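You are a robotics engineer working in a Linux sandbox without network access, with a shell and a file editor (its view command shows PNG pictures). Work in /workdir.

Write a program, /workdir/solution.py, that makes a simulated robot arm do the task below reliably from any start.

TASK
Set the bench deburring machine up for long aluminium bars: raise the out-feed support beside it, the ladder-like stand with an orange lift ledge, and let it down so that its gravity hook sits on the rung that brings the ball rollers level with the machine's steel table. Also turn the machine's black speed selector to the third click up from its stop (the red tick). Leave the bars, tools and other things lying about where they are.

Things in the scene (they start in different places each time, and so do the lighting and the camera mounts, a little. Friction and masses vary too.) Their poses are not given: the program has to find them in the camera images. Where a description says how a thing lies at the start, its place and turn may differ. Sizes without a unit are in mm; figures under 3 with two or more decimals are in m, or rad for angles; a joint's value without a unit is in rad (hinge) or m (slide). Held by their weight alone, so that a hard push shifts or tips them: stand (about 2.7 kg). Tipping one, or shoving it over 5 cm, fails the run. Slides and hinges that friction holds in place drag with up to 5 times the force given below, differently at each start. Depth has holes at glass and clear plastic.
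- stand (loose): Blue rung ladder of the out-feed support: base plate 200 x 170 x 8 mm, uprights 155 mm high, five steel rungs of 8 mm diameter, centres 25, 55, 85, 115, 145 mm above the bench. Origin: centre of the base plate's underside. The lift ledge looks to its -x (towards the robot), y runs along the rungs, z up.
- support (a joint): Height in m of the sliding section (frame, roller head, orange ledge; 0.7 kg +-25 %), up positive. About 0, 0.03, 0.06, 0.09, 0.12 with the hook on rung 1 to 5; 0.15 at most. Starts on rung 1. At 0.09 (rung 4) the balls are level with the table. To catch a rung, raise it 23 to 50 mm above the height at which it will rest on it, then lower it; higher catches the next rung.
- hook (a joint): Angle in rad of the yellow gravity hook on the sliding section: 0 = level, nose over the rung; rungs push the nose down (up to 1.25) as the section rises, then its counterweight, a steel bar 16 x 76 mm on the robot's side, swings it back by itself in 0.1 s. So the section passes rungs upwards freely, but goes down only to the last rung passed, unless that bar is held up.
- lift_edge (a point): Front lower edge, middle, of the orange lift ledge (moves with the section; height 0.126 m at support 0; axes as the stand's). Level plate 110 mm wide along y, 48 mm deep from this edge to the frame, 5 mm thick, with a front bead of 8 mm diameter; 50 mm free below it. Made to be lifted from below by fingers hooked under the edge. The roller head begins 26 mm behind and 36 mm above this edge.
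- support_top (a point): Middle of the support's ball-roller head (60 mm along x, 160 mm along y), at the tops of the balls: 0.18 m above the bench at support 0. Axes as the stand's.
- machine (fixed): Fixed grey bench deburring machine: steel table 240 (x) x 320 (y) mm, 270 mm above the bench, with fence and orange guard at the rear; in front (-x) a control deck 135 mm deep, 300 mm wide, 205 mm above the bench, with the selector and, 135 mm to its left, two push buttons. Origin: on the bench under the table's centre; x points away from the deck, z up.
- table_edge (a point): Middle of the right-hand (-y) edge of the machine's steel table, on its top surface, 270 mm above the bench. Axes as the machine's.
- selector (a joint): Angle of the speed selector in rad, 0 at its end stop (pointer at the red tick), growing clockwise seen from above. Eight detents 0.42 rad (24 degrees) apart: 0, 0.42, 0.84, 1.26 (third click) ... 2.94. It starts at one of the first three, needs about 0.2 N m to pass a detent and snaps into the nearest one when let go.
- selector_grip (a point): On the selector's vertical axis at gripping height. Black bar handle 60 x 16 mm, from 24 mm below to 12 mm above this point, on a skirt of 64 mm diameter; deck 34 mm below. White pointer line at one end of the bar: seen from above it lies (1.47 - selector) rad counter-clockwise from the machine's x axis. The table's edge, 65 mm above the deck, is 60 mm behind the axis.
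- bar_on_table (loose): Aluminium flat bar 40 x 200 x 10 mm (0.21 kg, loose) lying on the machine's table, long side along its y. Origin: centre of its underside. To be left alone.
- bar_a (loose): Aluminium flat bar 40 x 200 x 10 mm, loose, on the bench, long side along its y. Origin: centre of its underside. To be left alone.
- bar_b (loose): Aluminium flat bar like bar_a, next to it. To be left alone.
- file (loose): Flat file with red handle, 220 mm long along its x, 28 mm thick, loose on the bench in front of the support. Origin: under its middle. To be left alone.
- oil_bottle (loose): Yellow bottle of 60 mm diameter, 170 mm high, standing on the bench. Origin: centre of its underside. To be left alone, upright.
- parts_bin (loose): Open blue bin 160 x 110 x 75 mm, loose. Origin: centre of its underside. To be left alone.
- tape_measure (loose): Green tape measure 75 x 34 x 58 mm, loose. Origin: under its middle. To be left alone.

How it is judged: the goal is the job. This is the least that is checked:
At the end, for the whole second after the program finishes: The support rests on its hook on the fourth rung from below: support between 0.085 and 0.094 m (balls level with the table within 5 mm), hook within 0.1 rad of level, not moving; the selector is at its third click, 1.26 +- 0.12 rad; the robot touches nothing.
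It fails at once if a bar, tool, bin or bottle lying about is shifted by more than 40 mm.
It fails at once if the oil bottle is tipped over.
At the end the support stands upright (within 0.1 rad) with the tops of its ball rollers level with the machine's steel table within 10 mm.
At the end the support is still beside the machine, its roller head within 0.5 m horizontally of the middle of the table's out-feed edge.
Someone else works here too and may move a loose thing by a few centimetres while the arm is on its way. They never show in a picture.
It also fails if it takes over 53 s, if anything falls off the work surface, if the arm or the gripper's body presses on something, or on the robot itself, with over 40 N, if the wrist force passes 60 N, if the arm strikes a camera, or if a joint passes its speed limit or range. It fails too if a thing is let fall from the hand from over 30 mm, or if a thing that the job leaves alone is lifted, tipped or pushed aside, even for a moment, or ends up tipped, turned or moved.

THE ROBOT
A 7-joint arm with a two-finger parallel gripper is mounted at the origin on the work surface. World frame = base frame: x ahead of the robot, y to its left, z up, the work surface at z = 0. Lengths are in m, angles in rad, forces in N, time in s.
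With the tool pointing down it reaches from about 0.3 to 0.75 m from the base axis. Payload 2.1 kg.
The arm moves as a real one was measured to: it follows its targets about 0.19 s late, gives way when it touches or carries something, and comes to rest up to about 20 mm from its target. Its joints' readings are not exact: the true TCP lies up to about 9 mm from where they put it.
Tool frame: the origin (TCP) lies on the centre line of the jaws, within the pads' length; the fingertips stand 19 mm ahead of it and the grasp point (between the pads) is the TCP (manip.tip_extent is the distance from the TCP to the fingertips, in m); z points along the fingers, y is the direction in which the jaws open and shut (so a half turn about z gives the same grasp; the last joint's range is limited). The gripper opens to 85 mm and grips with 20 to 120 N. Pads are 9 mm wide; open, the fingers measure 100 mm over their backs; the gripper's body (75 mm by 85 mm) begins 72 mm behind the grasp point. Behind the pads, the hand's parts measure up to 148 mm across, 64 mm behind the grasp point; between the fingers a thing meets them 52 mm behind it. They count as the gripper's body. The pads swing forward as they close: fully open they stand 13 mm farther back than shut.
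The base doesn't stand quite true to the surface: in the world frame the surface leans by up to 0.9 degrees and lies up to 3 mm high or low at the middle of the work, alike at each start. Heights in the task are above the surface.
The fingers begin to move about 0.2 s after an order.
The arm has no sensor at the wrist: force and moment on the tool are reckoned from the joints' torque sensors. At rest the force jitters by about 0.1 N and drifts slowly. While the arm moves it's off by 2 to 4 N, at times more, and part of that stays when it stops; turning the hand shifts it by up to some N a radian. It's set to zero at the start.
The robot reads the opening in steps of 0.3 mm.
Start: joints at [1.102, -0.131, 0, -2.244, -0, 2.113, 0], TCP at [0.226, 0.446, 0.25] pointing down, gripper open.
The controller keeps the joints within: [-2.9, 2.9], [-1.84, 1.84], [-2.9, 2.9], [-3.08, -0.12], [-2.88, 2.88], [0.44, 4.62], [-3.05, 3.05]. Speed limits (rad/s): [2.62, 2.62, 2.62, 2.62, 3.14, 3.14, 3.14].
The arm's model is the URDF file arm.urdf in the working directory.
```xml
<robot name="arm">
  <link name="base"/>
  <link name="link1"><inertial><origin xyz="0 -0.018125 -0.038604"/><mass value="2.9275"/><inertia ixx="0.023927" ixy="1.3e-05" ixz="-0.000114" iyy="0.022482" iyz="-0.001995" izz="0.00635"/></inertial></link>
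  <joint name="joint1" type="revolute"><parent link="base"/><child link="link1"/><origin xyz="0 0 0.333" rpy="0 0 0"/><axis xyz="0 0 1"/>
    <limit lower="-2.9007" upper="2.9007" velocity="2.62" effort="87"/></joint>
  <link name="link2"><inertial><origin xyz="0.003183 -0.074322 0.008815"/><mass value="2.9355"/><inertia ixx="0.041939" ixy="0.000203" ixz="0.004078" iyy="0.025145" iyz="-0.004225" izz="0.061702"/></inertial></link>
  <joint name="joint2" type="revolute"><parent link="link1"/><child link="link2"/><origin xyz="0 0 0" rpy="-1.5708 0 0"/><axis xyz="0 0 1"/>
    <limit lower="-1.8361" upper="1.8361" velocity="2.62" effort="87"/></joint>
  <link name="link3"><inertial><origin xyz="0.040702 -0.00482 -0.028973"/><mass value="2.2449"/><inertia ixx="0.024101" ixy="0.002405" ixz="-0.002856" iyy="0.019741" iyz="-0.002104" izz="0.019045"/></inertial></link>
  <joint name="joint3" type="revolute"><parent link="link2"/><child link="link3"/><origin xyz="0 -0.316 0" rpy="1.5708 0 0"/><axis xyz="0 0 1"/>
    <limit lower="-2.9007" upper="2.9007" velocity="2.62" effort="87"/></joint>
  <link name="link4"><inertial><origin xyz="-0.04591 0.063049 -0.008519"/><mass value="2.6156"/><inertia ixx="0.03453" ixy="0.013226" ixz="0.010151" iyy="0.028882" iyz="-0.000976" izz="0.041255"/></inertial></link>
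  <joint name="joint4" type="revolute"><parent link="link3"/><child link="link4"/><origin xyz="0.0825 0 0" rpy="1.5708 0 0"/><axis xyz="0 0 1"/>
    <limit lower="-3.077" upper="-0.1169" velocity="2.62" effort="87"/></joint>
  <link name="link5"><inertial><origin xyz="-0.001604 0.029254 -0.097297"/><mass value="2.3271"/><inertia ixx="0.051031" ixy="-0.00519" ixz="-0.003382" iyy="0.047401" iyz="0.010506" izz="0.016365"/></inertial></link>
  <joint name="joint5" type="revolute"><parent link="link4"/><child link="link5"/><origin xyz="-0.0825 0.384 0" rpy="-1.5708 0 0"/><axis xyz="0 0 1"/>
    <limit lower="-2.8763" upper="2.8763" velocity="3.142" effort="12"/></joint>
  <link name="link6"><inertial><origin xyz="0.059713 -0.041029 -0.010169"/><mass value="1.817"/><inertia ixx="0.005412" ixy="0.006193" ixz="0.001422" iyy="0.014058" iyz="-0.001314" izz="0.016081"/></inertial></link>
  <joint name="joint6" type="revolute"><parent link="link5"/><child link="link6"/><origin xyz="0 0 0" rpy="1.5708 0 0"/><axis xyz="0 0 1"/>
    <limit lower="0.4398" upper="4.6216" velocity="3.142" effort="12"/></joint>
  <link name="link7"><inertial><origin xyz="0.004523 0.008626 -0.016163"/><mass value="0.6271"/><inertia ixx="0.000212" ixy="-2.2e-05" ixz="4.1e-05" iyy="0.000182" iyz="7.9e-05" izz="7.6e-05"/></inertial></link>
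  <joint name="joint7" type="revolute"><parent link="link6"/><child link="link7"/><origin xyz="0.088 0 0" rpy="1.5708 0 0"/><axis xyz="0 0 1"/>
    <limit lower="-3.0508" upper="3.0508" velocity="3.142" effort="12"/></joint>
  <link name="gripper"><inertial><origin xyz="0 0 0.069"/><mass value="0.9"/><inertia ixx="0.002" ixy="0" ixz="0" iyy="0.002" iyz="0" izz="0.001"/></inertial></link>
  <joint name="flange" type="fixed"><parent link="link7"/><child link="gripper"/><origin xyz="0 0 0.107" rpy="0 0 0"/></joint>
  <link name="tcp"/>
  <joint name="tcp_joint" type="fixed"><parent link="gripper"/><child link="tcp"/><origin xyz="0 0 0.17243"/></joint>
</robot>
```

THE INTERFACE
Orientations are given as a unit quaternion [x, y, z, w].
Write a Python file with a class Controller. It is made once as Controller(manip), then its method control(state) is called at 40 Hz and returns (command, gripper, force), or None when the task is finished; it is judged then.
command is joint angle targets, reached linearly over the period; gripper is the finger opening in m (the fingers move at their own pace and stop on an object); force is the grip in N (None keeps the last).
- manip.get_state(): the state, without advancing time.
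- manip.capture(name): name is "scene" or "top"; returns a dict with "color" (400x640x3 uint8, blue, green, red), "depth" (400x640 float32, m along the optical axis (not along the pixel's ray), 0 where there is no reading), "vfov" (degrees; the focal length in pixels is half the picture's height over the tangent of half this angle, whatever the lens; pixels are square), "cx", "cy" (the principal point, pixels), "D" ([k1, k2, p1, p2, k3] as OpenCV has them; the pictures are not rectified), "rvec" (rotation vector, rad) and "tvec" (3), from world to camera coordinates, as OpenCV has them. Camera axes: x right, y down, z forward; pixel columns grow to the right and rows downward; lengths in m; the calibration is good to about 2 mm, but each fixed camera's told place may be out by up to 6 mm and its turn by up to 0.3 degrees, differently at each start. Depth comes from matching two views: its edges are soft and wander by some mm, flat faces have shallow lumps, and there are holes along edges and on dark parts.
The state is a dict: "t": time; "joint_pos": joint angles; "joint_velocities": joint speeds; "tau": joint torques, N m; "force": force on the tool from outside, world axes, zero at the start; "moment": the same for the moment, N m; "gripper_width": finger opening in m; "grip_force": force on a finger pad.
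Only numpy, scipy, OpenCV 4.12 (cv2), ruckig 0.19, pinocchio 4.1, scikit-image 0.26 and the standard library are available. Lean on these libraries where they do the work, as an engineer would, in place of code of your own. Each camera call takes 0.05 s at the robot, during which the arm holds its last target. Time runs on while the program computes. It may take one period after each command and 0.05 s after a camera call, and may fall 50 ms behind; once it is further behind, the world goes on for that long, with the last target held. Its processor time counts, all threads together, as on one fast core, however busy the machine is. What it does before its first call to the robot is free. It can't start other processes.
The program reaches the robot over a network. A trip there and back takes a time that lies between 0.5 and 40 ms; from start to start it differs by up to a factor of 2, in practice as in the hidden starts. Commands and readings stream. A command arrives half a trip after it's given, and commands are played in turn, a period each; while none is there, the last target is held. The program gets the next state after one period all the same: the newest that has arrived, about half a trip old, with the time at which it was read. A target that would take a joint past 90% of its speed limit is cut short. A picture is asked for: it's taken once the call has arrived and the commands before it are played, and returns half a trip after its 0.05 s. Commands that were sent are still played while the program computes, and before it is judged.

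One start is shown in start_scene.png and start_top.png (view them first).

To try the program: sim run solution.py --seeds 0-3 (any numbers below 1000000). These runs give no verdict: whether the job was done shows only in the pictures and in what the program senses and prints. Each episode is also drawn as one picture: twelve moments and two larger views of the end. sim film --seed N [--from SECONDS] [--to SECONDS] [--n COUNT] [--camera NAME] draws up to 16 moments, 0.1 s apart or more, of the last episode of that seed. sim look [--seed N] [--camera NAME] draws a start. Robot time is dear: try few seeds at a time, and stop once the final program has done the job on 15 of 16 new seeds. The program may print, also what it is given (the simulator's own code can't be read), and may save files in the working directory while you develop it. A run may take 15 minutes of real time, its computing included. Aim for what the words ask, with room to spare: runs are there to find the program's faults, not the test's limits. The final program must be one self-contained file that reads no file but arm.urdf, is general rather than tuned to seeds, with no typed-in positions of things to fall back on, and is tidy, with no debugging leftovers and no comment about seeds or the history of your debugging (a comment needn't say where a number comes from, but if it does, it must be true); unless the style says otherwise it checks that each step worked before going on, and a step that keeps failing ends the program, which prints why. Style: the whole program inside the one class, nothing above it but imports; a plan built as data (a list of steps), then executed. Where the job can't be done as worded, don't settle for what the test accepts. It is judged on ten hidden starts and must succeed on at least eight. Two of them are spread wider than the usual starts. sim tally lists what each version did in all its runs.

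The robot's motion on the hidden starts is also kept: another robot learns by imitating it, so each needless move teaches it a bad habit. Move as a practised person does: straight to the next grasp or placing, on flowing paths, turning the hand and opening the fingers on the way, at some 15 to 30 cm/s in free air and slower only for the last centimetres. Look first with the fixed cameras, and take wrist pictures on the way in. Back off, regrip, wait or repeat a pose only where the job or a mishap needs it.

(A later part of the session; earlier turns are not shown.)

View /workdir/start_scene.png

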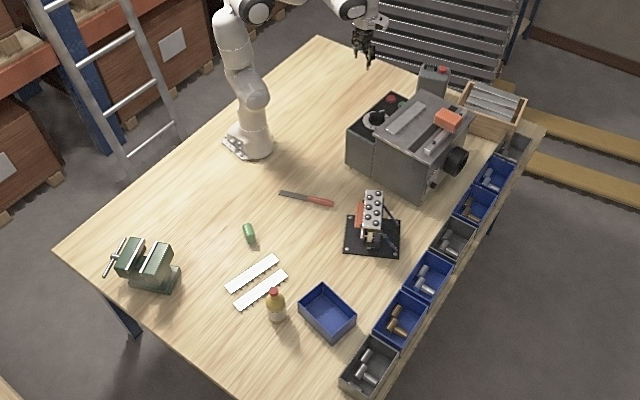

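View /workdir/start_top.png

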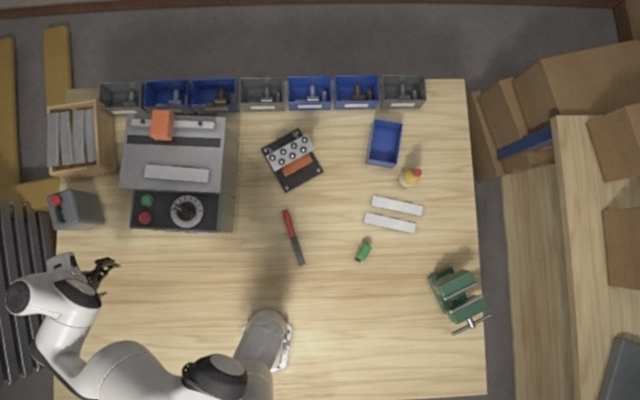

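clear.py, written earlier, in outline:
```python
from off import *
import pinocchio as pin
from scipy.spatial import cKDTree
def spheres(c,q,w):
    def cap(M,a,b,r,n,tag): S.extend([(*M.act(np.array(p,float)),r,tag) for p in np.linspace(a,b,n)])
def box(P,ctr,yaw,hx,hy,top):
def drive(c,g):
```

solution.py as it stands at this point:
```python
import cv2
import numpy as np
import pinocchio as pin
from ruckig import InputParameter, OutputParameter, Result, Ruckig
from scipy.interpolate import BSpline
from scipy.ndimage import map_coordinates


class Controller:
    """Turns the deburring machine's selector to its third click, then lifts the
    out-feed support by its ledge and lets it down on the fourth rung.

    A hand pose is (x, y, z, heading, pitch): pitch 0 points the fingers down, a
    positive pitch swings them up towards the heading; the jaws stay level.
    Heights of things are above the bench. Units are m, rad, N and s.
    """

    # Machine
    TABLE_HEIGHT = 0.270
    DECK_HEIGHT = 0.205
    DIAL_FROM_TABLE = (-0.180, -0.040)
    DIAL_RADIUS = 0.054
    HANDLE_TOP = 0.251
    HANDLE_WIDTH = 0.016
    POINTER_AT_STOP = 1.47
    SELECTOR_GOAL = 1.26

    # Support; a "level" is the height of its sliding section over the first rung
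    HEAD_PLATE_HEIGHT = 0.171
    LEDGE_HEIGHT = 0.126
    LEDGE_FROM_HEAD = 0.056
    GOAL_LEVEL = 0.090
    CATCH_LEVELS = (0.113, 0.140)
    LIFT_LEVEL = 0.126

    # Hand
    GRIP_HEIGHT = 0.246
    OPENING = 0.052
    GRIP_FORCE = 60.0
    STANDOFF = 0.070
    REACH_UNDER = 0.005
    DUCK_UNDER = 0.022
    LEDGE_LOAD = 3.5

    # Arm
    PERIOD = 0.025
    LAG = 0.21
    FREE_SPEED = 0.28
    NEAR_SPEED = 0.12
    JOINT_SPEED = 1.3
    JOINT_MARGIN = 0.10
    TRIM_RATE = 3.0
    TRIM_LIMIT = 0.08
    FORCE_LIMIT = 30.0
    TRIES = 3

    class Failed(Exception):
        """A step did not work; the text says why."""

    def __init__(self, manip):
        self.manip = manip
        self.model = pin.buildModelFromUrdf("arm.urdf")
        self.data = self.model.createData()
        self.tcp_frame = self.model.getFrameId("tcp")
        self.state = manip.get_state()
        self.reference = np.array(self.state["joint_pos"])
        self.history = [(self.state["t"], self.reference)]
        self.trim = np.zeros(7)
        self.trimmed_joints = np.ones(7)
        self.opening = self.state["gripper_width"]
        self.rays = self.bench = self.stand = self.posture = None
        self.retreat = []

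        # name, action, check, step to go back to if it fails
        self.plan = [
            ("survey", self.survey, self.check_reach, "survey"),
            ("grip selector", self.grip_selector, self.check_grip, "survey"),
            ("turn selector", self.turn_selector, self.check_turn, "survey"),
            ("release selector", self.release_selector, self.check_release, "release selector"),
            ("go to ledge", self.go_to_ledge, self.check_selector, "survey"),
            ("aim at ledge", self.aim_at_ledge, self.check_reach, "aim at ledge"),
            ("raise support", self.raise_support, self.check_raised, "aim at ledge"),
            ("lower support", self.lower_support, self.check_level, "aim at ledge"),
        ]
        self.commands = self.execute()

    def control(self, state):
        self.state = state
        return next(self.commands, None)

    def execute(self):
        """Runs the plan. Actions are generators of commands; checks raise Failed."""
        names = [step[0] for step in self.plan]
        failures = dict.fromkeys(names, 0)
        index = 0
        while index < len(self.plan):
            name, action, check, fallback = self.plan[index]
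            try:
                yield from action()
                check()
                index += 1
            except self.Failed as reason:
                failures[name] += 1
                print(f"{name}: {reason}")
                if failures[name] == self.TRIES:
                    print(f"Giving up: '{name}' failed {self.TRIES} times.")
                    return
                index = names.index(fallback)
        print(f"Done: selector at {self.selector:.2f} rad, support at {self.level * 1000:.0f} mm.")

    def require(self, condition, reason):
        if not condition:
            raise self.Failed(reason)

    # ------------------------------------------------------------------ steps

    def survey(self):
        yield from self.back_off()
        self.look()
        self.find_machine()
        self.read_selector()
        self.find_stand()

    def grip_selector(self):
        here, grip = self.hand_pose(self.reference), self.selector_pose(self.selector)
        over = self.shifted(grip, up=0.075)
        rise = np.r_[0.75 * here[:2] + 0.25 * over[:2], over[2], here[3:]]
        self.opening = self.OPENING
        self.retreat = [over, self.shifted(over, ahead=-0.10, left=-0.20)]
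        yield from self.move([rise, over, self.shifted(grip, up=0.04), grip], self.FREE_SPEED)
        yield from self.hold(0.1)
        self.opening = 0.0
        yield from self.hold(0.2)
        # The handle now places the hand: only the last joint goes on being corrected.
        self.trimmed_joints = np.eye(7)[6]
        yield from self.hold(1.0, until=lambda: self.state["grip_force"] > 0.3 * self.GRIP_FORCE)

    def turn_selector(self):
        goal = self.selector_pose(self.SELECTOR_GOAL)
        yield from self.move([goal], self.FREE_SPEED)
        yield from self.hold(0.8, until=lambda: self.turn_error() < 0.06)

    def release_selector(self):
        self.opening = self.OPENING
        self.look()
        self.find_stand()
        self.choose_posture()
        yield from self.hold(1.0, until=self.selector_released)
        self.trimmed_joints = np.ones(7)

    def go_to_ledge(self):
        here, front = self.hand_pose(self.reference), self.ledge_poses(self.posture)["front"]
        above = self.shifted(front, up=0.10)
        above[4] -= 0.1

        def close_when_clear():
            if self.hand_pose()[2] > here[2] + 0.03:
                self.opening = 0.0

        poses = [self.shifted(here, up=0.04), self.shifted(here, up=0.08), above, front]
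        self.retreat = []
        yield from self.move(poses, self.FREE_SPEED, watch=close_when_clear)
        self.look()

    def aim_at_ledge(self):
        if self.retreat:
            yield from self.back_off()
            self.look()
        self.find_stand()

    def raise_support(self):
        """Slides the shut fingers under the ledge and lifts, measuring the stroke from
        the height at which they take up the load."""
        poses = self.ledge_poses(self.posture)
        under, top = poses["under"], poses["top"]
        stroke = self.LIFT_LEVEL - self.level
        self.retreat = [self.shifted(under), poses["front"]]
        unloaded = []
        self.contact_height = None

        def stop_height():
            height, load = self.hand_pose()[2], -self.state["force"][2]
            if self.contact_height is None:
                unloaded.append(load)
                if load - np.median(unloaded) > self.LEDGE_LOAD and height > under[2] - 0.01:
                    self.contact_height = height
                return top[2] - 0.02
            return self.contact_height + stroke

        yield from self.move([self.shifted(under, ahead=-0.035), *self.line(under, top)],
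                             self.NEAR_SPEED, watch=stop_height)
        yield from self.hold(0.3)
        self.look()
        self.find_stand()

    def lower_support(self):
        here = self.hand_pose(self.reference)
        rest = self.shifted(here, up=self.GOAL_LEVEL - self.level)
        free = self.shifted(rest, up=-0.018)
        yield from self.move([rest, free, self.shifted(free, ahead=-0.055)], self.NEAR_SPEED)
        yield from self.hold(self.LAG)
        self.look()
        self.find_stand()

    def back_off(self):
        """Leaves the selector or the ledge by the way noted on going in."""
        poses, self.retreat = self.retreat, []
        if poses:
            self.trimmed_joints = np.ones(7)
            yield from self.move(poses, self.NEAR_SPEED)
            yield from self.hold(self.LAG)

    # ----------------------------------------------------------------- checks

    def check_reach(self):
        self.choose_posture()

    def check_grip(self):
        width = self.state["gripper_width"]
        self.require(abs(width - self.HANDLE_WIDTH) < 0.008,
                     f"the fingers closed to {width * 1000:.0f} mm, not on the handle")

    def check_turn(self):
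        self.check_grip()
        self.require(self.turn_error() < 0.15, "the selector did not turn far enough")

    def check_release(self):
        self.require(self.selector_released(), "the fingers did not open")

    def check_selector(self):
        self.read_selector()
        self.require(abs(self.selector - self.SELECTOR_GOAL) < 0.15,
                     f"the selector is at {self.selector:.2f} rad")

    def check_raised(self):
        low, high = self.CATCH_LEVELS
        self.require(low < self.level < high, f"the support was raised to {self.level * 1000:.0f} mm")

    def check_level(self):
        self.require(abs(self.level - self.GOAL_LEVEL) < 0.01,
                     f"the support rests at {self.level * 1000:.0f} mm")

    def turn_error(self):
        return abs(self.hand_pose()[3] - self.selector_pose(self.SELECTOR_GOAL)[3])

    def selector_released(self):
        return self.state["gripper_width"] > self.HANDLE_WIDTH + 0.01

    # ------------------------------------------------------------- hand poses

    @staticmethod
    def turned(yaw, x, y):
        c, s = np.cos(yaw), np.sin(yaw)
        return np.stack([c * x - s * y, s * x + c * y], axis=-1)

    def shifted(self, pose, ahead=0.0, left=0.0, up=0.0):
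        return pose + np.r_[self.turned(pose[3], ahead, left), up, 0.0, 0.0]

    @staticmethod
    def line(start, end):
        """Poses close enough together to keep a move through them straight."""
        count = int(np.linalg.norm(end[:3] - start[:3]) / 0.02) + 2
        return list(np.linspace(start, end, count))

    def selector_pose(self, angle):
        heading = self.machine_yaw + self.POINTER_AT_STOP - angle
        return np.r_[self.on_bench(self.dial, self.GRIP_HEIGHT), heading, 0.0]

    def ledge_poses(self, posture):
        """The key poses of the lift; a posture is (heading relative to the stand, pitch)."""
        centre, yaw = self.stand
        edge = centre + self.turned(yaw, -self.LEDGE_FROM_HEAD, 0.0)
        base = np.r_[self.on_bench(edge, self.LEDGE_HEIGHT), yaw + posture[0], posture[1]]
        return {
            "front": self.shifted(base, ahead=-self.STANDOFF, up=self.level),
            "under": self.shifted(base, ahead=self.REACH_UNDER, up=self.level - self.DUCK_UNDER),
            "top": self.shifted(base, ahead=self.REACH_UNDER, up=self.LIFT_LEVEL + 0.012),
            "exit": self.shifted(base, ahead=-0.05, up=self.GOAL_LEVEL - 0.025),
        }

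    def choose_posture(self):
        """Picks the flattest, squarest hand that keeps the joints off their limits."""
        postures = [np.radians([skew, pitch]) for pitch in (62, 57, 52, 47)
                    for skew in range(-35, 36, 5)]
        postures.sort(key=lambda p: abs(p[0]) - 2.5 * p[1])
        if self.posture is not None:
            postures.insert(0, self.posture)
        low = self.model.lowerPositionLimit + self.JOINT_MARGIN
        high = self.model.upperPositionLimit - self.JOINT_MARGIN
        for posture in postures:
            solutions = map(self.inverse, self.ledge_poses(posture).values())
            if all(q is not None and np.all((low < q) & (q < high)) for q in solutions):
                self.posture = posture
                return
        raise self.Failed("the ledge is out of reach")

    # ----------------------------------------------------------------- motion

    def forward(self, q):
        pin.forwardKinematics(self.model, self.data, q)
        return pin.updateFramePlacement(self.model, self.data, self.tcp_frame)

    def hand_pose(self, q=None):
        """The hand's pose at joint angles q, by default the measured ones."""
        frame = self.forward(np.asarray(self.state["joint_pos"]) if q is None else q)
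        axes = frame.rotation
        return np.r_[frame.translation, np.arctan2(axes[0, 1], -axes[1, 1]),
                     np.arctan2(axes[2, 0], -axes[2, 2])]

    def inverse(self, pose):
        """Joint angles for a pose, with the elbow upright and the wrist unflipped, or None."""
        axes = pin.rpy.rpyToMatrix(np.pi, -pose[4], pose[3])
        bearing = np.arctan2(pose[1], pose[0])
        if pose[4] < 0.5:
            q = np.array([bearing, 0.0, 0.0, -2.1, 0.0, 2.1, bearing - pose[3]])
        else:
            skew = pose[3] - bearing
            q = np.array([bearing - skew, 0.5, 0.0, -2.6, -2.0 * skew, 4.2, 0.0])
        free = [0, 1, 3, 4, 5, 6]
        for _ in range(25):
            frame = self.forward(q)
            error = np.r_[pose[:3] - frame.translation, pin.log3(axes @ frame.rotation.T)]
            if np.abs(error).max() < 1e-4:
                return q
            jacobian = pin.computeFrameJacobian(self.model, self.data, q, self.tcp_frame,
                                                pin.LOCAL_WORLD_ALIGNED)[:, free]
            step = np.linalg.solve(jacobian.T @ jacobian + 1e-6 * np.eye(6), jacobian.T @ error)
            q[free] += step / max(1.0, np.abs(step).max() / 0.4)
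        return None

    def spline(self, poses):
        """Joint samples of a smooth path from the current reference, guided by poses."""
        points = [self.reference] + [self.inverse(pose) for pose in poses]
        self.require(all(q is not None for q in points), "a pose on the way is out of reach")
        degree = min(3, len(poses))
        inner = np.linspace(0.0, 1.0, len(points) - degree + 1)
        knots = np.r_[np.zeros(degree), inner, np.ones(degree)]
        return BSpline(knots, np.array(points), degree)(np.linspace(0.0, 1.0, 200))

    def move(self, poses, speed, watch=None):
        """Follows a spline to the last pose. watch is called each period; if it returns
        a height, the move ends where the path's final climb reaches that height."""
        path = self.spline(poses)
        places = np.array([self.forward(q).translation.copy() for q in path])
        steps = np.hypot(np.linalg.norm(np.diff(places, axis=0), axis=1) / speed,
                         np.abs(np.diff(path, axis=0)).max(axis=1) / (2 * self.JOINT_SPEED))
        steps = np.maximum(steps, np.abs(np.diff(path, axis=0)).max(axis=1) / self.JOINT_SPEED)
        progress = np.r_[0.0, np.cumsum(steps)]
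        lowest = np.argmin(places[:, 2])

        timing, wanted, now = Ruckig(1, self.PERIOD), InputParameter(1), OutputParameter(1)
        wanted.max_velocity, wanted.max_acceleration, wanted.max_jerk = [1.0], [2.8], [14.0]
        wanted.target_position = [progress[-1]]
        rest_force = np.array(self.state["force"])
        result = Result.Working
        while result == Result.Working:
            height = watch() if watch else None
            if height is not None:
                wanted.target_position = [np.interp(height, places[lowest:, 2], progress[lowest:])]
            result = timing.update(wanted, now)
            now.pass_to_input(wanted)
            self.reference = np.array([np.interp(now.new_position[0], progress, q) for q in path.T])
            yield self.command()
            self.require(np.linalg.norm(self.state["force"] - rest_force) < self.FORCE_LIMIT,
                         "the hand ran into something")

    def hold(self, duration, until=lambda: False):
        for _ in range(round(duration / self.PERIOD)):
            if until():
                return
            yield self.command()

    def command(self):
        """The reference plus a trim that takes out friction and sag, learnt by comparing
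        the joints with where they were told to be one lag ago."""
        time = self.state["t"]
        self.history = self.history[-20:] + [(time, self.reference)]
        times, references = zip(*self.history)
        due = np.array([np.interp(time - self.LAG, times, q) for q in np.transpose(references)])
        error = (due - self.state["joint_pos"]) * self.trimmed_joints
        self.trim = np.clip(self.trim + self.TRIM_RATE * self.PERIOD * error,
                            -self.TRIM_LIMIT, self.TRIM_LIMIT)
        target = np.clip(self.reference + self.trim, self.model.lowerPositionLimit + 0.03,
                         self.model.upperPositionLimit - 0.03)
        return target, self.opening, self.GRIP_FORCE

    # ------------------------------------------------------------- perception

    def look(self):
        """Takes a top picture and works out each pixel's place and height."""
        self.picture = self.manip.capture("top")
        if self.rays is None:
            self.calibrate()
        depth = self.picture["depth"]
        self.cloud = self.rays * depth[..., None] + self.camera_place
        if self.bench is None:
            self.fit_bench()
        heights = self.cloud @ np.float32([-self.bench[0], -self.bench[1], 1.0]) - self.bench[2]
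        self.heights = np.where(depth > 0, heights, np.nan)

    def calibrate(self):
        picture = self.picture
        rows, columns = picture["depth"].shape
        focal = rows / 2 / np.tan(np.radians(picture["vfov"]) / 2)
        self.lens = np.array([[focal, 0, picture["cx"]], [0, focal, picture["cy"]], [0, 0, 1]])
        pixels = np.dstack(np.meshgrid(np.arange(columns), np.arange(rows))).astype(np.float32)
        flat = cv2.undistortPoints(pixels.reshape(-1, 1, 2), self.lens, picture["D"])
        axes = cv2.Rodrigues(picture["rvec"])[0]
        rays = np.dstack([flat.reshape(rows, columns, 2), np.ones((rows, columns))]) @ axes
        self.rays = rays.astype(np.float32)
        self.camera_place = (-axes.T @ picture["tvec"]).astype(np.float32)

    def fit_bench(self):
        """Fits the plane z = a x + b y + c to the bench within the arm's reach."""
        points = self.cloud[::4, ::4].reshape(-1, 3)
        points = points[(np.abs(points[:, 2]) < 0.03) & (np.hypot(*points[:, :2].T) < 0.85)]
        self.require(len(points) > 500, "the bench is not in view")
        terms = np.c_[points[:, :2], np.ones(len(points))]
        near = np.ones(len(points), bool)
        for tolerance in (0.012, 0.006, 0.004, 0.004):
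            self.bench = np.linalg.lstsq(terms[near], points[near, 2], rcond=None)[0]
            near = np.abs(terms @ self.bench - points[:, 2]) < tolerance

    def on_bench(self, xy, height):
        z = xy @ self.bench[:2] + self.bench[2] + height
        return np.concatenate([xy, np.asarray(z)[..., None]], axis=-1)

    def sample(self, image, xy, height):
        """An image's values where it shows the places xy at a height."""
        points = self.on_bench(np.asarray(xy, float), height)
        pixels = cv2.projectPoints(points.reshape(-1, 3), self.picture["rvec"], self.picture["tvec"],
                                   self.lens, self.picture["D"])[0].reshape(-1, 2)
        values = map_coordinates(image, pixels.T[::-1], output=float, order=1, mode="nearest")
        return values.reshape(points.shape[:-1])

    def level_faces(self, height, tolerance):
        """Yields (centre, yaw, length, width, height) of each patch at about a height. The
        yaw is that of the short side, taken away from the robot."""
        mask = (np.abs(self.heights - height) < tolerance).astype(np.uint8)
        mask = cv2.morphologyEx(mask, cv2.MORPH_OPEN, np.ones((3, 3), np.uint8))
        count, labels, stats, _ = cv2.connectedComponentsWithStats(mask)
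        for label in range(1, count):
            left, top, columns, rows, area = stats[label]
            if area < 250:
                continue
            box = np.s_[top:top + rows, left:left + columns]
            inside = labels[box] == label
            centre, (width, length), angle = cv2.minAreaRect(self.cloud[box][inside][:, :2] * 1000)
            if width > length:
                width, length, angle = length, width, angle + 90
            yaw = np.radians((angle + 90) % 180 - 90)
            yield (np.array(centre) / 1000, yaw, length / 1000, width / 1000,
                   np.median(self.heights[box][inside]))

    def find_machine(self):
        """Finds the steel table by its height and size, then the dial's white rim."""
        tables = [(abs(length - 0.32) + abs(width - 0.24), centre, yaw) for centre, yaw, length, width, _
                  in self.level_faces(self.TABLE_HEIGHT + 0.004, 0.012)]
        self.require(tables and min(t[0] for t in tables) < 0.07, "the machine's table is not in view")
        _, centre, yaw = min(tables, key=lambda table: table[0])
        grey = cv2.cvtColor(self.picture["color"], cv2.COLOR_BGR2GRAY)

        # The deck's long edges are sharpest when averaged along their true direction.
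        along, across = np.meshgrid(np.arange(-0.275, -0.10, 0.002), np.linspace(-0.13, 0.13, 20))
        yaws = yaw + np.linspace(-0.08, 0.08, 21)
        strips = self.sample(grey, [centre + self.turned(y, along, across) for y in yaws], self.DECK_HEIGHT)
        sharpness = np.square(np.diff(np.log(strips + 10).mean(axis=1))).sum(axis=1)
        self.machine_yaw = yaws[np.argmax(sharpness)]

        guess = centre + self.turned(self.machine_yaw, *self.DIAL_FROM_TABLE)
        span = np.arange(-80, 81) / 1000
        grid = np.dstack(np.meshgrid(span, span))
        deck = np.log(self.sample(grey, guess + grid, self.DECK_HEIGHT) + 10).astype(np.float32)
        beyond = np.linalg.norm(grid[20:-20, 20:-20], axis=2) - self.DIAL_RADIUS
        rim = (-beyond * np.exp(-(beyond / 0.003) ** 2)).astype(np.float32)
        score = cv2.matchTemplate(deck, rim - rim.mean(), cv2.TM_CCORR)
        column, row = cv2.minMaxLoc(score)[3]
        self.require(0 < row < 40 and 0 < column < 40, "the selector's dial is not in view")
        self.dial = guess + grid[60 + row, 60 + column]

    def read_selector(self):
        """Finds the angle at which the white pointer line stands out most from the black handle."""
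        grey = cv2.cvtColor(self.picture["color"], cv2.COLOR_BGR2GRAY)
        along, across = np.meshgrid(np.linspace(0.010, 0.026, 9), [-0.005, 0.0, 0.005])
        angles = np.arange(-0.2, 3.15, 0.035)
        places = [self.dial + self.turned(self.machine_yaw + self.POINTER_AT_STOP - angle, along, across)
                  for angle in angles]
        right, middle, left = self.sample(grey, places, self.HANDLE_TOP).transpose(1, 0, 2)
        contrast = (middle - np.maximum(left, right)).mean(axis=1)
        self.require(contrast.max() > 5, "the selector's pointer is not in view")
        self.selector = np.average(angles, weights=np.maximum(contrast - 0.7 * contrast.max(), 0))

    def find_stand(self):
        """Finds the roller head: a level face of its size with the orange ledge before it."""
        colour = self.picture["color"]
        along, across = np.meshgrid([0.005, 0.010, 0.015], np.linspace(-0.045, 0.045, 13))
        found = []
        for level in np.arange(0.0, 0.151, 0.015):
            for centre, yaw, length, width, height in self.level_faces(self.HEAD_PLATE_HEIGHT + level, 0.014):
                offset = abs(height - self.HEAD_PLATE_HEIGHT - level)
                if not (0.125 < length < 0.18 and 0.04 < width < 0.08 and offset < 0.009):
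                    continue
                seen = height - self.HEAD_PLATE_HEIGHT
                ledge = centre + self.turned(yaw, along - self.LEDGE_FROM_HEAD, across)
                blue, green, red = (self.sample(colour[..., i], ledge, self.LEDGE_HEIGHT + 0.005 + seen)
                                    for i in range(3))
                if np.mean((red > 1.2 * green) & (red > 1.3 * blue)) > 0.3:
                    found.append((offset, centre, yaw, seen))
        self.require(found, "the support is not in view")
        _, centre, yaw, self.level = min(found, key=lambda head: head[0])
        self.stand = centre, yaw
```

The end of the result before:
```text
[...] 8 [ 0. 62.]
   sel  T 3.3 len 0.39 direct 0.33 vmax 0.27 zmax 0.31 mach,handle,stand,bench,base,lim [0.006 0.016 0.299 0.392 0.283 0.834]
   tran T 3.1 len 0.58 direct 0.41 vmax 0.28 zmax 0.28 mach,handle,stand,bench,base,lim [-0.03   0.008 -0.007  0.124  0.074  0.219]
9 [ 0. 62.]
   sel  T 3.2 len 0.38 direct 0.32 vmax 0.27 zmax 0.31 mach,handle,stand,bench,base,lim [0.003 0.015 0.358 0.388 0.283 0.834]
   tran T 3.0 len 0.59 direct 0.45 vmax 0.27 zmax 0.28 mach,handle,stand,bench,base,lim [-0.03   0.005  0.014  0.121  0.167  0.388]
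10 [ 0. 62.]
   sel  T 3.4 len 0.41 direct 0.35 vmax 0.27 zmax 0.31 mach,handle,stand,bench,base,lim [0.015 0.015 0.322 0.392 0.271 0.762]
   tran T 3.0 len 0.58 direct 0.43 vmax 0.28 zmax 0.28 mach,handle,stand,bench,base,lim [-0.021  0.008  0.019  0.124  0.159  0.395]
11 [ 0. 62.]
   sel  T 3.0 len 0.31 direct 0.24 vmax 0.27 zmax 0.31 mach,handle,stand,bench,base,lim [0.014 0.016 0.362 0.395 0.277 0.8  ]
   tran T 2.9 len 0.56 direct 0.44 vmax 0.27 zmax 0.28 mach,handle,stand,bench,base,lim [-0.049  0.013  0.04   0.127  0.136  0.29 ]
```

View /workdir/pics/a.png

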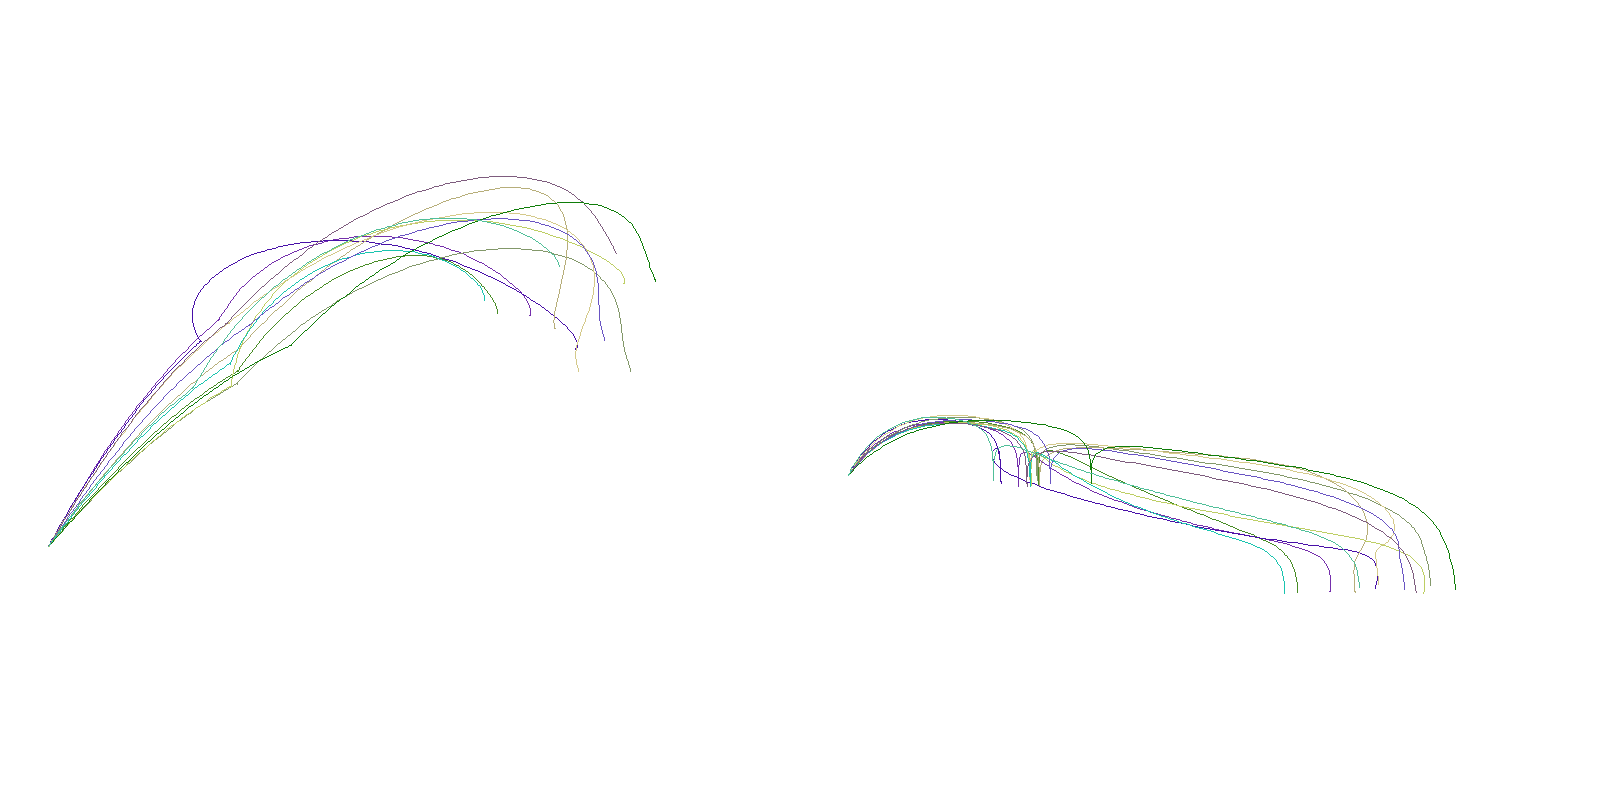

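```bash
cd /workdir; python3 - <<'E'
s=open('solution.py').read()
def rep(a,b,n=1):
    global s
    assert s.count(a)>=1,a
    s=s.replace(a,b)
a=s.index('    def spline('); b=s.index('    def move(')
s=s[:a]+'''    def spline(self, poses):
        """Joint angles and TCP places along a smooth path from the reference, guided by poses.

        The hand's turn is blended in joint space, which takes it safely past the wrist's
        singularity; each sample is then pulled onto the spline of the poses' places.
        """
        joints = [self.reference] + [self.inverse(pose) for pose in poses]
        self.require(all(q is not None for q in joints), "a pose on the way is out of reach")
        guides = np.c_[joints, [self.hand_pose(q)[:3] for q in joints]]
        degree = min(3, len(poses))
        knots = np.r_[np.zeros(degree), np.linspace(0, 1, len(guides) - degree + 1), np.ones(degree)]
        samples = BSpline(knots, guides, degree)(np.linspace(0, 1, 120))
        path, places = samples[:, :7].copy(), samples[:, 7:]
        for q, place in zip(path, places):
            for _ in range(3):
                error = place - self.forward(q).translation
                jacobian = self.jacobian(q)[:3] * self.PLACING_JOINTS
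                q += jacobian.T @ np.linalg.solve(jacobian @ jacobian.T, error)
        return path, places

'''+s[b:]
rep('''        path = self.spline(poses)
        places = np.array([self.forward(q).translation.copy() for q in path])
        steps = np.hypot(np.linalg.norm(np.diff(places, axis=0), axis=1) / speed,
                         np.abs(np.diff(path, axis=0)).max(axis=1) / (2 * self.JOINT_SPEED))
        steps = np.maximum(steps, np.abs(np.diff(path, axis=0)).max(axis=1) / self.JOINT_SPEED)
        progress = np.r_[0.0, np.cumsum(steps)]
''','''        path, places = self.spline(poses)
        paces = np.c_[np.linalg.norm(np.diff(places, axis=0), axis=1) / speed,
                      np.diff(path, axis=0) / self.JOINT_SPEED]
        progress = np.r_[0.0, np.cumsum(np.linalg.norm(paces, ord=4, axis=1))]
''')
rep('''            jacobian = pin.computeFrameJacobian(self.model, self.data, q, self.tcp_frame,
                                                pin.LOCAL_WORLD_ALIGNED)[:, free]
''','''            jacobian = self.jacobian(q)[:, free]
''')
rep('''    def hand_pose(self''','''    def jacobian(self, q):
        return pin.computeFrameJacobian(self.model, self.data, q, self.tcp_frame, pin.LOCAL_WORLD_ALIGNED)

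    def hand_pose(self''')
rep('''    TRIM_RATE''','''    PLACING_JOINTS = np.array([1, 1, 0, 1, 0, 0, 0])
    TRIM_RATE''')
rep('GRIP_HEIGHT = 0.246','GRIP_HEIGHT = 0.249'); rep('OPENING = 0.052','OPENING = 0.050')
rep('JOINT_SPEED = 1.3','JOINT_SPEED = 1.4')
rep('''        above = self.shifted(front, up=0.10)
        above[4] -= 0.1
''','''        above = np.r_[self.shifted(front, ahead=-0.02)[:2], here[2], front[3], front[4] - 0.2]
''')
rep('self.shifted(here, up=0.04), self.shifted(here, up=0.08), above, front]','self.shifted(here, up=0.04), self.shifted(here, ahead=-0.02, up=0.09), above, front]')
open('solution.py','w').write(s)
E
python3 clear.py
```

View /workdir/pics/a.png

```text
0 [ 0. 62.]
   sel  T 3.2 len 0.37 direct 0.31 vmax 0.28 zmax 0.31 mach,handle,stand,bench,base,lim [0.015 0.015 0.269 0.392 0.283 0.834]
   tran T 2.9 len 0.47 direct 0.37 vmax 0.24 zmax 0.30 mach,handle,stand,bench,base,lim [0.015 0.015 0.053 0.12  0.074 0.017]
1 [ 0. 62.]
   sel  T 3.2 len 0.35 direct 0.29 vmax 0.27 zmax 0.31 mach,handle,stand,bench,base,lim [0.007 0.016 0.242 0.394 0.271 0.763]
   tran T 2.9 len 0.43 direct 0.32 vmax 0.24 zmax 0.30 mach,handle,stand,bench,base,lim [0.017 0.015 0.053 0.121 0.057 0.006]
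2 [-15.  62.]
   sel  T 3.1 len 0.35 direct 0.28 vmax 0.28 zmax 0.31 mach,handle,stand,bench,base,lim [0.018 0.016 0.351 0.395 0.283 0.834]
   tran T 3.1 len 0.53 direct 0.43 vmax 0.23 zmax 0.30 mach,handle,stand,bench,base,lim [ 0.018  0.015  0.049  0.117  0.068 -0.008]
3 [10. 62.]
   sel  T 3.1 len 0.34 direct 0.28 vmax 0.28 zmax 0.32 mach,handle,stand,bench,base,lim [0.011 0.016 0.372 0.398 0.265 0.732]
   tran T 3.3 len 0.55 direct 0.45 vmax 0.23 zmax 0.30 mach,handle,stand,bench,base,lim [ 0.021  0.016  0.051  0.128 -0.008 -0.123]
4 [ 0. 62.]
   sel  T 3.2 len 0.36 direct 0.31 vmax 0.28 zmax 0.31 mach,handle,stand,bench,base,lim [0.007 0.015 0.225 0.393 0.282 0.83 ]
   tran T 3.0 len 0.48 direct 0.37 vmax 0.23 zmax 0.30 mach,handle,stand,bench,base,lim [0.015 0.015 0.053 0.121 0.034 0.063]
5 [ 0. 62.]
   sel  T 3.1 len 0.33 direct 0.27 vmax 0.28 zmax 0.31 mach,handle,stand,bench,base,lim [0.015 0.015 0.419 0.392 0.264 0.726]
   tran T 3.0 len 0.56 direct 0.47 vmax 0.26 zmax 0.30 mach,handle,stand,bench,base,lim [0.012 0.015 0.053 0.119 0.111 0.114]
6 [ 5. 62.]
   sel  T 3.3 len 0.38 direct 0.32 vmax 0.27 zmax 0.32 mach,handle,stand,bench,base,lim [0.013 0.016 0.299 0.4   0.283 0.834]
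   tran T 3.2 len 0.51 direct 0.41 vmax 0.23 zmax 0.31 mach,handle,stand,bench,base,lim [ 0.022  0.016  0.052  0.13   0.005 -0.039]
7 [ 0. 62.]
   sel  T 3.1 len 0.35 direct 0.29 vmax 0.28 zmax 0.31 mach,handle,stand,bench,base,lim [0.006 0.015 0.233 0.391 0.276 0.795]
   tran T 2.8 len 0.42 direct 0.32 vmax 0.24 zmax 0.30 mach,handle,stand,bench,base,lim [0.014 0.015 0.053 0.12  0.084 0.027]
8 [ 0. 62.]
   sel  T 3.3 len 0.39 direct 0.33 vmax 0.28 zmax 0.31 mach,handle,stand,bench,base,lim [0.009 0.016 0.3   0.395 0.283 0.834]
   tran T 3.0 len 0.51 direct 0.41 vmax 0.24 zmax 0.30 mach,handle,stand,bench,base,lim [0.018 0.015 0.053 0.124 0.038 0.043]
9 [ 0. 62.]
   sel  T 3.2 len 0.37 direct 0.32 vmax 0.28 zmax 0.31 mach,handle,stand,bench,base,lim [0.006 0.015 0.359 0.391 0.283 0.834]
   tran T 2.9 len 0.55 direct 0.46 vmax 0.25 zmax 0.30 mach,handle,stand,bench,base,lim [0.014 0.014 0.053 0.121 0.11  0.272]
10 [ 0. 62.]
   sel  T 3.3 len 0.41 direct 0.35 vmax 0.28 zmax 0.31 mach,handle,stand,bench,base,lim [0.018 0.016 0.323 0.395 0.271 0.766]
   tran T 2.9 len 0.53 direct 0.43 vmax 0.24 zmax 0.30 mach,handle,stand,bench,base,lim [0.018 0.015 0.053 0.124 0.086 0.201]
11 [ 0. 62.]
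   sel  T 3.0 len 0.31 direct 0.24 vmax 0.28 zmax 0.32 mach,handle,stand,bench,base,lim [0.017 0.016 0.363 0.398 0.278 0.805]
   tran T 3.0 len 0.54 direct 0.44 vmax 0.25 zmax 0.30 mach,handle,stand,bench,base,lim [0.001 0.016 0.053 0.127 0.1   0.134]
```

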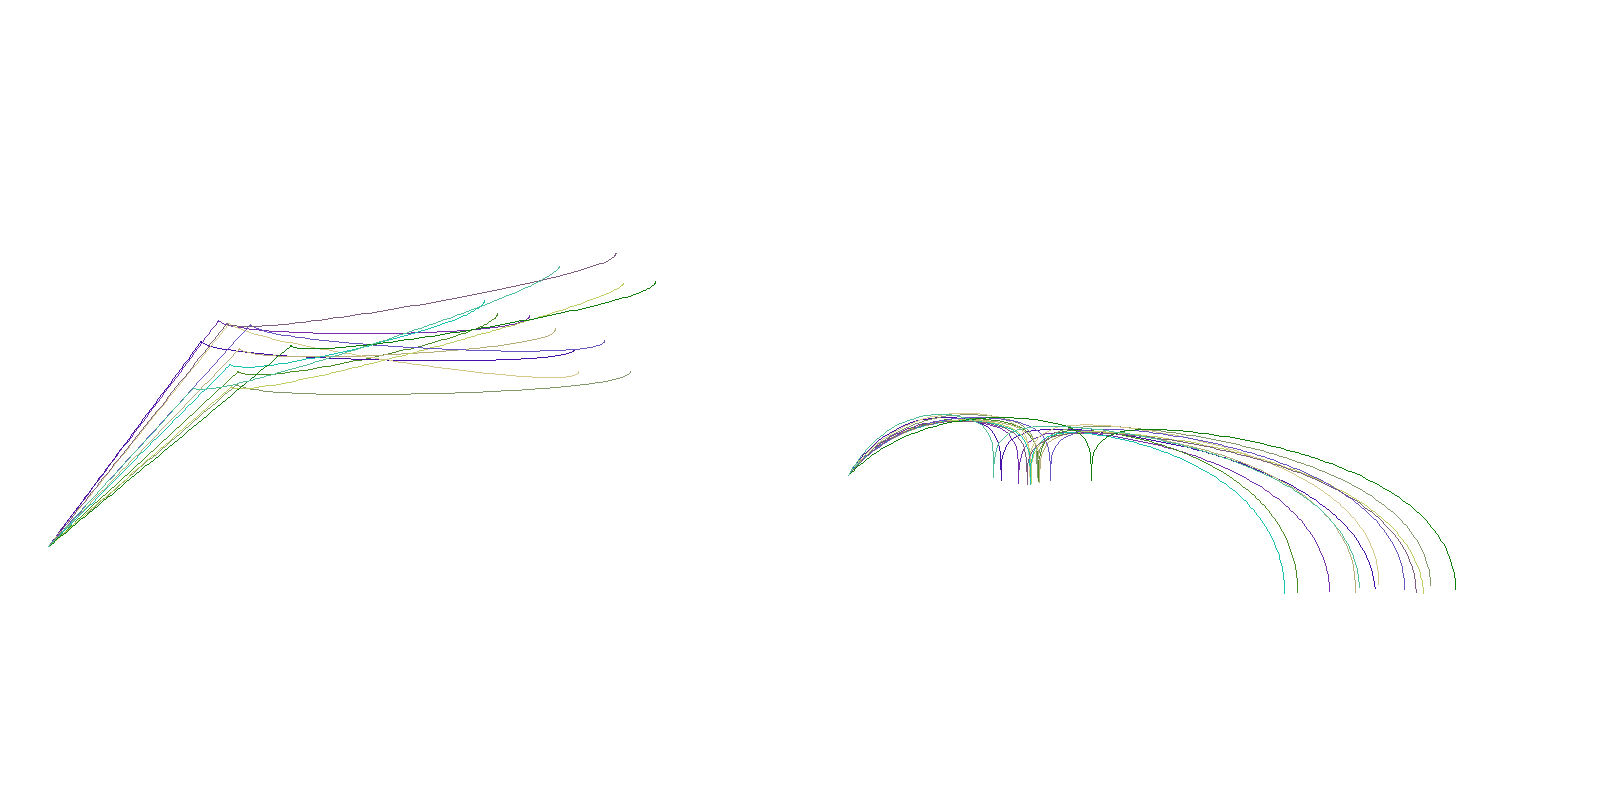

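```bash
cd /workdir; python3 - <<'E'
s=open('solution.py').read()
def rep(a,b,n=1):
    global s
    assert s.count(a)>=1,a
    s=s.replace(a,b)
rep('''        here, front = self.hand_pose(self.reference), self.ledge_poses(self.posture)["front"]
        above = np.r_[self.shifted(front, ahead=-0.02)[:2], here[2], front[3], front[4] - 0.2]
''','''        here, ledge = self.hand_pose(self.reference), self.ledge_poses(self.posture)
''')
rep('self.shifted(here, ahead=-0.02, up=0.09), above, front]','self.shifted(here, up=0.11), ledge["above"], ledge["front"]]')
rep('''        return {
''','''        return {
            "above": self.shifted(base, ahead=-self.STANDOFF, up=0.14),
''')
rep("JOINT_MARGIN = 0.10","JOINT_MARGIN = 0.12")
open('solution.py','w').write(s)
E
cat > mc.py <<'E'
from clear import *
import io,contextlib,clear
c=make(0); q0=c.reference.copy(); rs=np.random.RandomState(0); rows=[]
for i in range(120):
    c.machine_yaw=rs.uniform(-.2,.2); c.dial=np.array([rs.uniform(.385,.49),rs.uniform(.17,.3)]); c.selector=1.26
    c.stand=(np.array([rs.uniform(.52,.70),rs.uniform(-.28,-.03)]),rs.uniform(-.6,.6)); c.level=0; c.posture=None
    if c.dial[1]-c.stand[0][1]<.27: continue
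    try: c.choose_posture()
    except c.Failed: print('unreach',c.stand); continue
    c.reference=c.inverse(c.selector_pose(1.26)); c.state=dict(c.state,joint_pos=c.reference)
    b=io.StringIO()
    with contextlib.redirect_stdout(b): report(c,'',drive(c,c.go_to_ledge()))
    v=np.array(b.getvalue().split('[')[1].strip(' ]\n').split(),float); T=float(b.getvalue().split()[1]); rows.append(np.r_[v,T,np.degrees(c.posture)])
    if v[0]<.012 or v[5]<.07 or v[4]<.04 or v[2]<.035: print(c.dial,round(c.machine_yaw,2),c.stand[0],round(c.stand[1],2),rows[-1])
print(np.percentile(rows,[0,10,50,90,100],axis=0))
E
python3 mc.py
```

```text
[0.479 0.295] -0.02 [ 0.589 -0.082] 0.03 [ 0.014  0.015  0.051  0.12   0.048  0.067  3.    10.    62.   ]
[0.452 0.189] -0.15 [ 0.69 -0.15] -0.1 [ 0.006  0.015  0.053  0.12   0.136  0.238  2.8    0.    62.   ]
[0.423 0.244] -0.07 [ 0.599 -0.033] -0.48 [-0.012  0.016  0.053  0.115  0.109  0.119  2.8    0.    62.   ]
[0.402 0.255] -0.12 [ 0.566 -0.163] -0.31 [  0.014   0.015   0.048   0.113   0.062  -0.026   3.    -20.     62.   ]
[0.397 0.255] -0.14 [ 0.545 -0.231] -0.16 [ 0.015  0.015  0.052  0.121  0.004 -0.119  3.3    5.    62.   ]
[0.395 0.279] 0.13 [ 0.537 -0.036] -0.04 [ 0.015  0.015  0.045  0.121 -0.009 -0.103  3.1   25.    62.   ]
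[0.449 0.266] 0.19 [ 0.527 -0.209] -0.46 [  0.015   0.015   0.049   0.111   0.051  -0.061   3.1   -15.     62.   ]
[0.397 0.211] -0.08 [ 0.595 -0.264] 0.23 [ 0.015  0.015  0.052  0.11   0.039  0.043  3.3    0.    62.   ]
[0.413 0.238] 0.03 [ 0.537 -0.136] 0.52 [ 0.015  0.015  0.051  0.112  0.005 -0.038  3.4    0.    62.   ]
[0.387 0.278] 0.03 [ 0.521 -0.111] -0.28 [  0.015   0.015   0.045   0.111   0.035  -0.109   3.1   -25.     62.   ]
[0.485 0.228] -0.11 [ 0.672 -0.105] -0.24 [ 0.009  0.015  0.053  0.119  0.141  0.204  2.7    0.    62.   ]
[0.417 0.256] -0.19 [ 0.572 -0.125] -0.09 [ 0.015  0.015  0.051  0.121  0.023 -0.047  3.1   10.    62.   ]
[0.416 0.244] -0.15 [ 0.626 -0.136] 0.18 [ 0.01   0.015  0.053  0.12   0.063  0.105  3.     0.    62.   ]
[0.445 0.223] 0.12 [ 0.532 -0.106] -0.06 [ 0.015  0.015  0.049  0.121 -0.002 -0.086  3.1   15.    62.   ]
[0.403 0.238] 0.09 [ 0.53 -0.23] -0.58 [  0.015   0.015   0.051   0.112   0.042  -0.089   3.1   -10.     62.   ]
[0.409 0.215] 0.12 [ 0.687 -0.104] -0.56 [-0.083 -0.031  0.053  0.12   0.16   0.272  2.7    0.    62.   ]
[0.45  0.245] -0.13 [ 0.563 -0.046] 0.14 [ 0.015  0.015  0.051  0.12   0.024  0.001  3.    10.    62.   ]
[0.447 0.265] 0.01 [ 0.576 -0.18 ] -0.35 [  0.015   0.015   0.049   0.114   0.081   0.028   3.    -15.     62.   ]
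[0.431 0.211] -0.18 [ 0.645 -0.186] -0.38 [ 0.007  0.015  0.053  0.119  0.117  0.13   2.8    0.    62.   ]
[0.392 0.258] -0.19 [ 0.602 -0.146] 0.48 [ 0.006  0.015  0.052  0.11   0.038  0.055  3.3    0.    62.   ]
[0.408 0.256] 0.2 [ 0.567 -0.275] 0.31 [ 0.015  0.015  0.052  0.108  0.024  0.006  3.5    0.    62.   ]
[0.425 0.246] -0.07 [ 0.67  -0.123] 0.45 [ 0.005  0.015  0.052  0.108  0.09   0.236  3.1    0.    62.   ]
[0.469 0.194] -0.09 [ 0.692 -0.108] -0.34 [-0.001  0.015  0.053  0.119  0.163  0.274  2.6    0.    62.   ]
[0.462 0.203] 0.18 [ 0.558 -0.15 ] -0.57 [ 0.015  0.015  0.053  0.112  0.076  0.015  2.9    0.    62.   ]
[0.397 0.237] 0.15 [ 0.544 -0.101] -0.12 [ 0.015  0.015  0.048  0.121 -0.007 -0.118  3.1   20.    62.   ]
[0.464 0.287] 0.11 [ 0.535 -0.142] 0.1 [ 0.014  0.015  0.052  0.121  0.005 -0.067  3.3    0.    62.   ]
[0.416 0.201] 0.18 [ 0.538 -0.276] 0.52 [ 0.015  0.015  0.051  0.106  0.018 -0.007  3.6    0.    62.   ]
[0.452 0.218] -0.0 [ 0.545 -0.074] -0.37 [  0.015   0.016   0.051   0.11    0.07   -0.001   2.9   -10.     62.   ]
[0.466 0.213] 0.16 [ 0.535 -0.178] -0.32 [  0.015   0.015   0.045   0.112   0.069  -0.003   3.    -25.     62.   ]
[0.391 0.264] -0.15 [ 0.522 -0.087] -0.42 [  0.015   0.015   0.051   0.109   0.036  -0.107   3.    -10.     62.   ]
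[0.394 0.257] -0.17 [ 0.564 -0.175] 0.07 [ 0.015  0.015  0.052  0.121  0.011 -0.075  3.2    0.    62.   ]
[0.461 0.205] 0.14 [ 0.544 -0.266] -0.24 [ 0.015  0.015  0.052  0.121  0.032 -0.018  3.1    5.    62.   ]
[0.424 0.246] -0.1 [ 0.569 -0.187] -0.36 [  0.015   0.015   0.049   0.113   0.069  -0.008   3.    -15.     62.   ]
[0.39  0.274] -0.02 [ 0.534 -0.15 ] -0.23 [ 0.015  0.015  0.048  0.121 -0.016 -0.161  3.3   20.    62.   ]
[0.486 0.254] 0.03 [ 0.526 -0.172] 0.01 [ 0.015  0.015  0.052  0.121  0.009 -0.043  3.3    5.    62.   ]
[0.457 0.206] 0.01 [ 0.543 -0.182] 0.55 [ 0.015  0.015  0.051  0.108  0.035  0.065  3.4    0.    62.   ]
[0.452 0.201] 0.1 [ 0.549 -0.081] 0.55 [ 0.015  0.015  0.052  0.115  0.031  0.054  3.1    0.    62.   ]
[0.447 0.282] -0.02 [ 0.602 -0.042] 0.09 [ 0.015  0.015  0.052  0.12   0.053  0.042  2.9    5.    62.   ]
[0.48  0.276] 0.13 [ 0.549 -0.123] -0.12 [ 0.014  0.015  0.049  0.121  0.018 -0.026  3.1   15.    62.   ]
[0.422 0.172] -0.06 [ 0.553 -0.18 ] 0.52 [ 0.015  0.015  0.052  0.108  0.026  0.025  3.3    0.    62.   ]
[0.388 0.172] 0.05 [ 0.597 -0.263] -0.3 [ 0.015  0.015  0.053  0.121  0.071  0.008  3.     0.    62.   ]
[0.412 0.187] -0.11 [ 0.522 -0.251] 0.14 [ 0.015  0.015  0.052  0.12  -0.003 -0.093  3.3    0.    62.   ]
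[0.489 0.223] 0.19 [ 0.549 -0.12 ] -0.01 [ 0.015  0.015  0.051  0.121  0.023 -0.004  3.1   10.    62.   ]
[0.392 0.272] 0.2 [ 0.572 -0.22 ] 0.2 [ 0.015  0.015  0.052  0.118  0.016 -0.034  3.4    0.    62.   ]
[0.455 0.237] -0.1 [ 0.596 -0.141] -0.26 [  0.015   0.015   0.049   0.114   0.092   0.063   2.9   -15.     62.   ]
[0.422 0.276] -0.11 [ 0.697 -0.038] 0.49 [ 0.     0.015  0.052  0.11   0.109  0.301  3.     0.    62.   ]
[0.464 0.201] -0.05 [ 0.551 -0.168] -0.23 [ 0.015  0.015  0.049  0.121  0.022 -0.036  3.    15.    62.   ]
[0.416 0.19 ] -0.17 [ 0.595 -0.247] 0.12 [ 0.015  0.015  0.053  0.117  0.049  0.069  3.1    0.    62.   ]
[0.428 0.242] 0.16 [ 0.569 -0.166] -0.12 [ 0.015  0.015  0.051  0.121  0.025 -0.029  3.1   10.    62.   ]
[0.482 0.282] -0.07 [ 0.529 -0.217] -0.06 [ 0.014  0.015  0.052  0.121  0.012 -0.061  3.4    0.    62.   ]
[0.422 0.266] -0.16 [ 0.642 -0.124] 0.25 [ 0.005  0.015  0.053  0.119  0.075  0.156  3.     0.    62.   ]
[0.421 0.258] -0.12 [ 0.678 -0.144] -0.26 [ 0.008  0.015  0.053  0.12   0.135  0.178  2.9    0.    62.   ]
[0.428 0.173] -0.16 [ 0.582 -0.124] -0.27 [  0.003   0.016   0.049   0.113   0.076   0.015   2.8   -15.     62.   ]
[0.397 0.245] -0.12 [ 0.645 -0.112] 0.54 [ 0.005  0.015  0.052  0.107  0.068  0.154  3.2    0.    62.   ]
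[0.453 0.248] -0.2 [ 0.626 -0.039] -0.58 [-0.022  0.016  0.053  0.12   0.149  0.242  2.8    0.    62.   ]
[0.44 0.26] -0.02 [ 0.536 -0.223] -0.11 [ 0.015  0.015  0.052  0.121  0.01  -0.094  3.3    0.    62.   ]
[0.478 0.25 ] 0.05 [ 0.544 -0.035] 0.45 [ 0.015  0.015  0.052  0.12   0.027  0.042  3.1    0.    62.   ]
[0.393 0.261] -0.02 [ 0.565 -0.27 ] -0.53 [  0.015   0.015   0.051   0.116   0.062  -0.034   3.1   -10.     62.   ]
[0.48  0.266] -0.18 [ 0.682 -0.112] 0.03 [ 0.004  0.015  0.053  0.12   0.122  0.247  2.9    0.    62.   ]
[0.419 0.258] -0.13 [ 0.531 -0.128] -0.03 [ 0.015  0.015  0.051  0.121 -0.01  -0.126  3.2   10.    62.   ]
[0.41  0.237] -0.09 [ 0.586 -0.166] -0.2 [ 0.015  0.015  0.051  0.12   0.038 -0.025  3.    10.    62.   ]
[0.399 0.183] 0.19 [ 0.582 -0.132] 0.19 [ 0.015  0.015  0.053  0.12   0.026 -0.013  3.     0.    62.   ]
[0.41  0.226] -0.17 [ 0.614 -0.087] 0.55 [ 0.009  0.015  0.052  0.11   0.056  0.12   3.1    0.    62.   ]
[0.396 0.247] -0.15 [ 0.654 -0.068] 0.52 [ 0.003  0.015  0.052  0.11   0.075  0.175  3.     0.    62.   ]
[0.427 0.219] 0.19 [ 0.547 -0.109] 0.19 [ 0.015  0.015  0.052  0.121  0.006 -0.069  3.1    0.    62.   ]
[0.395 0.235] 0.14 [ 0.625 -0.22 ] -0.4 [ 0.015  0.015  0.053  0.12   0.093  0.052  3.     0.    62.   ]
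[0.391 0.231] 0.14 [ 0.541 -0.166] 0.58 [ 0.015  0.015  0.051  0.108  0.    -0.06   3.5    0.    62.   ]
[0.475 0.185] -0.03 [ 0.569 -0.179] -0.12 [ 0.015  0.015  0.052  0.121  0.041  0.011  3.     5.    62.   ]
[0.392 0.277] 0.05 [ 0.638 -0.098] 0.04 [ 0.014  0.015  0.053  0.12   0.072  0.065  3.     0.    62.   ]
[0.428 0.223] -0.16 [ 0.578 -0.273] 0.28 [ 0.015  0.015  0.052  0.109  0.041  0.066  3.4    0.    62.   ]
[0.449 0.261] -0.16 [ 0.634 -0.04 ] -0.48 [-0.006  0.016  0.053  0.118  0.142  0.219  2.7    0.    62.   ]
[0.388 0.24 ] 0.15 [ 0.593 -0.149] -0.16 [ 0.015  0.015  0.051  0.12   0.035 -0.036  3.    10.    62.   ]
[0.387 0.237] -0.12 [ 0.672 -0.187] -0.33 [ 0.007  0.015  0.053  0.12   0.124  0.146  2.9    0.    62.   ]
[0.394 0.199] -0.17 [ 0.538 -0.214] -0.52 [  0.007   0.015   0.051   0.112   0.041  -0.094   3.    -10.     62.   ]
[[ -0.083  -0.031   0.045   0.104  -0.016  -0.161   2.6   -25.     62.   ]
 [  0.005   0.015   0.049   0.108   0.009  -0.083   2.8   -10.     62.   ]
 [  0.015   0.015   0.052   0.119   0.067   0.075   3.1     0.     62.   ]
 [  0.015   0.015   0.053   0.121   0.123   0.252   3.37   10.     62.   ]
 [  0.015   0.016   0.053   0.121   0.163   0.364   3.6    25.     62.   ]]
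```

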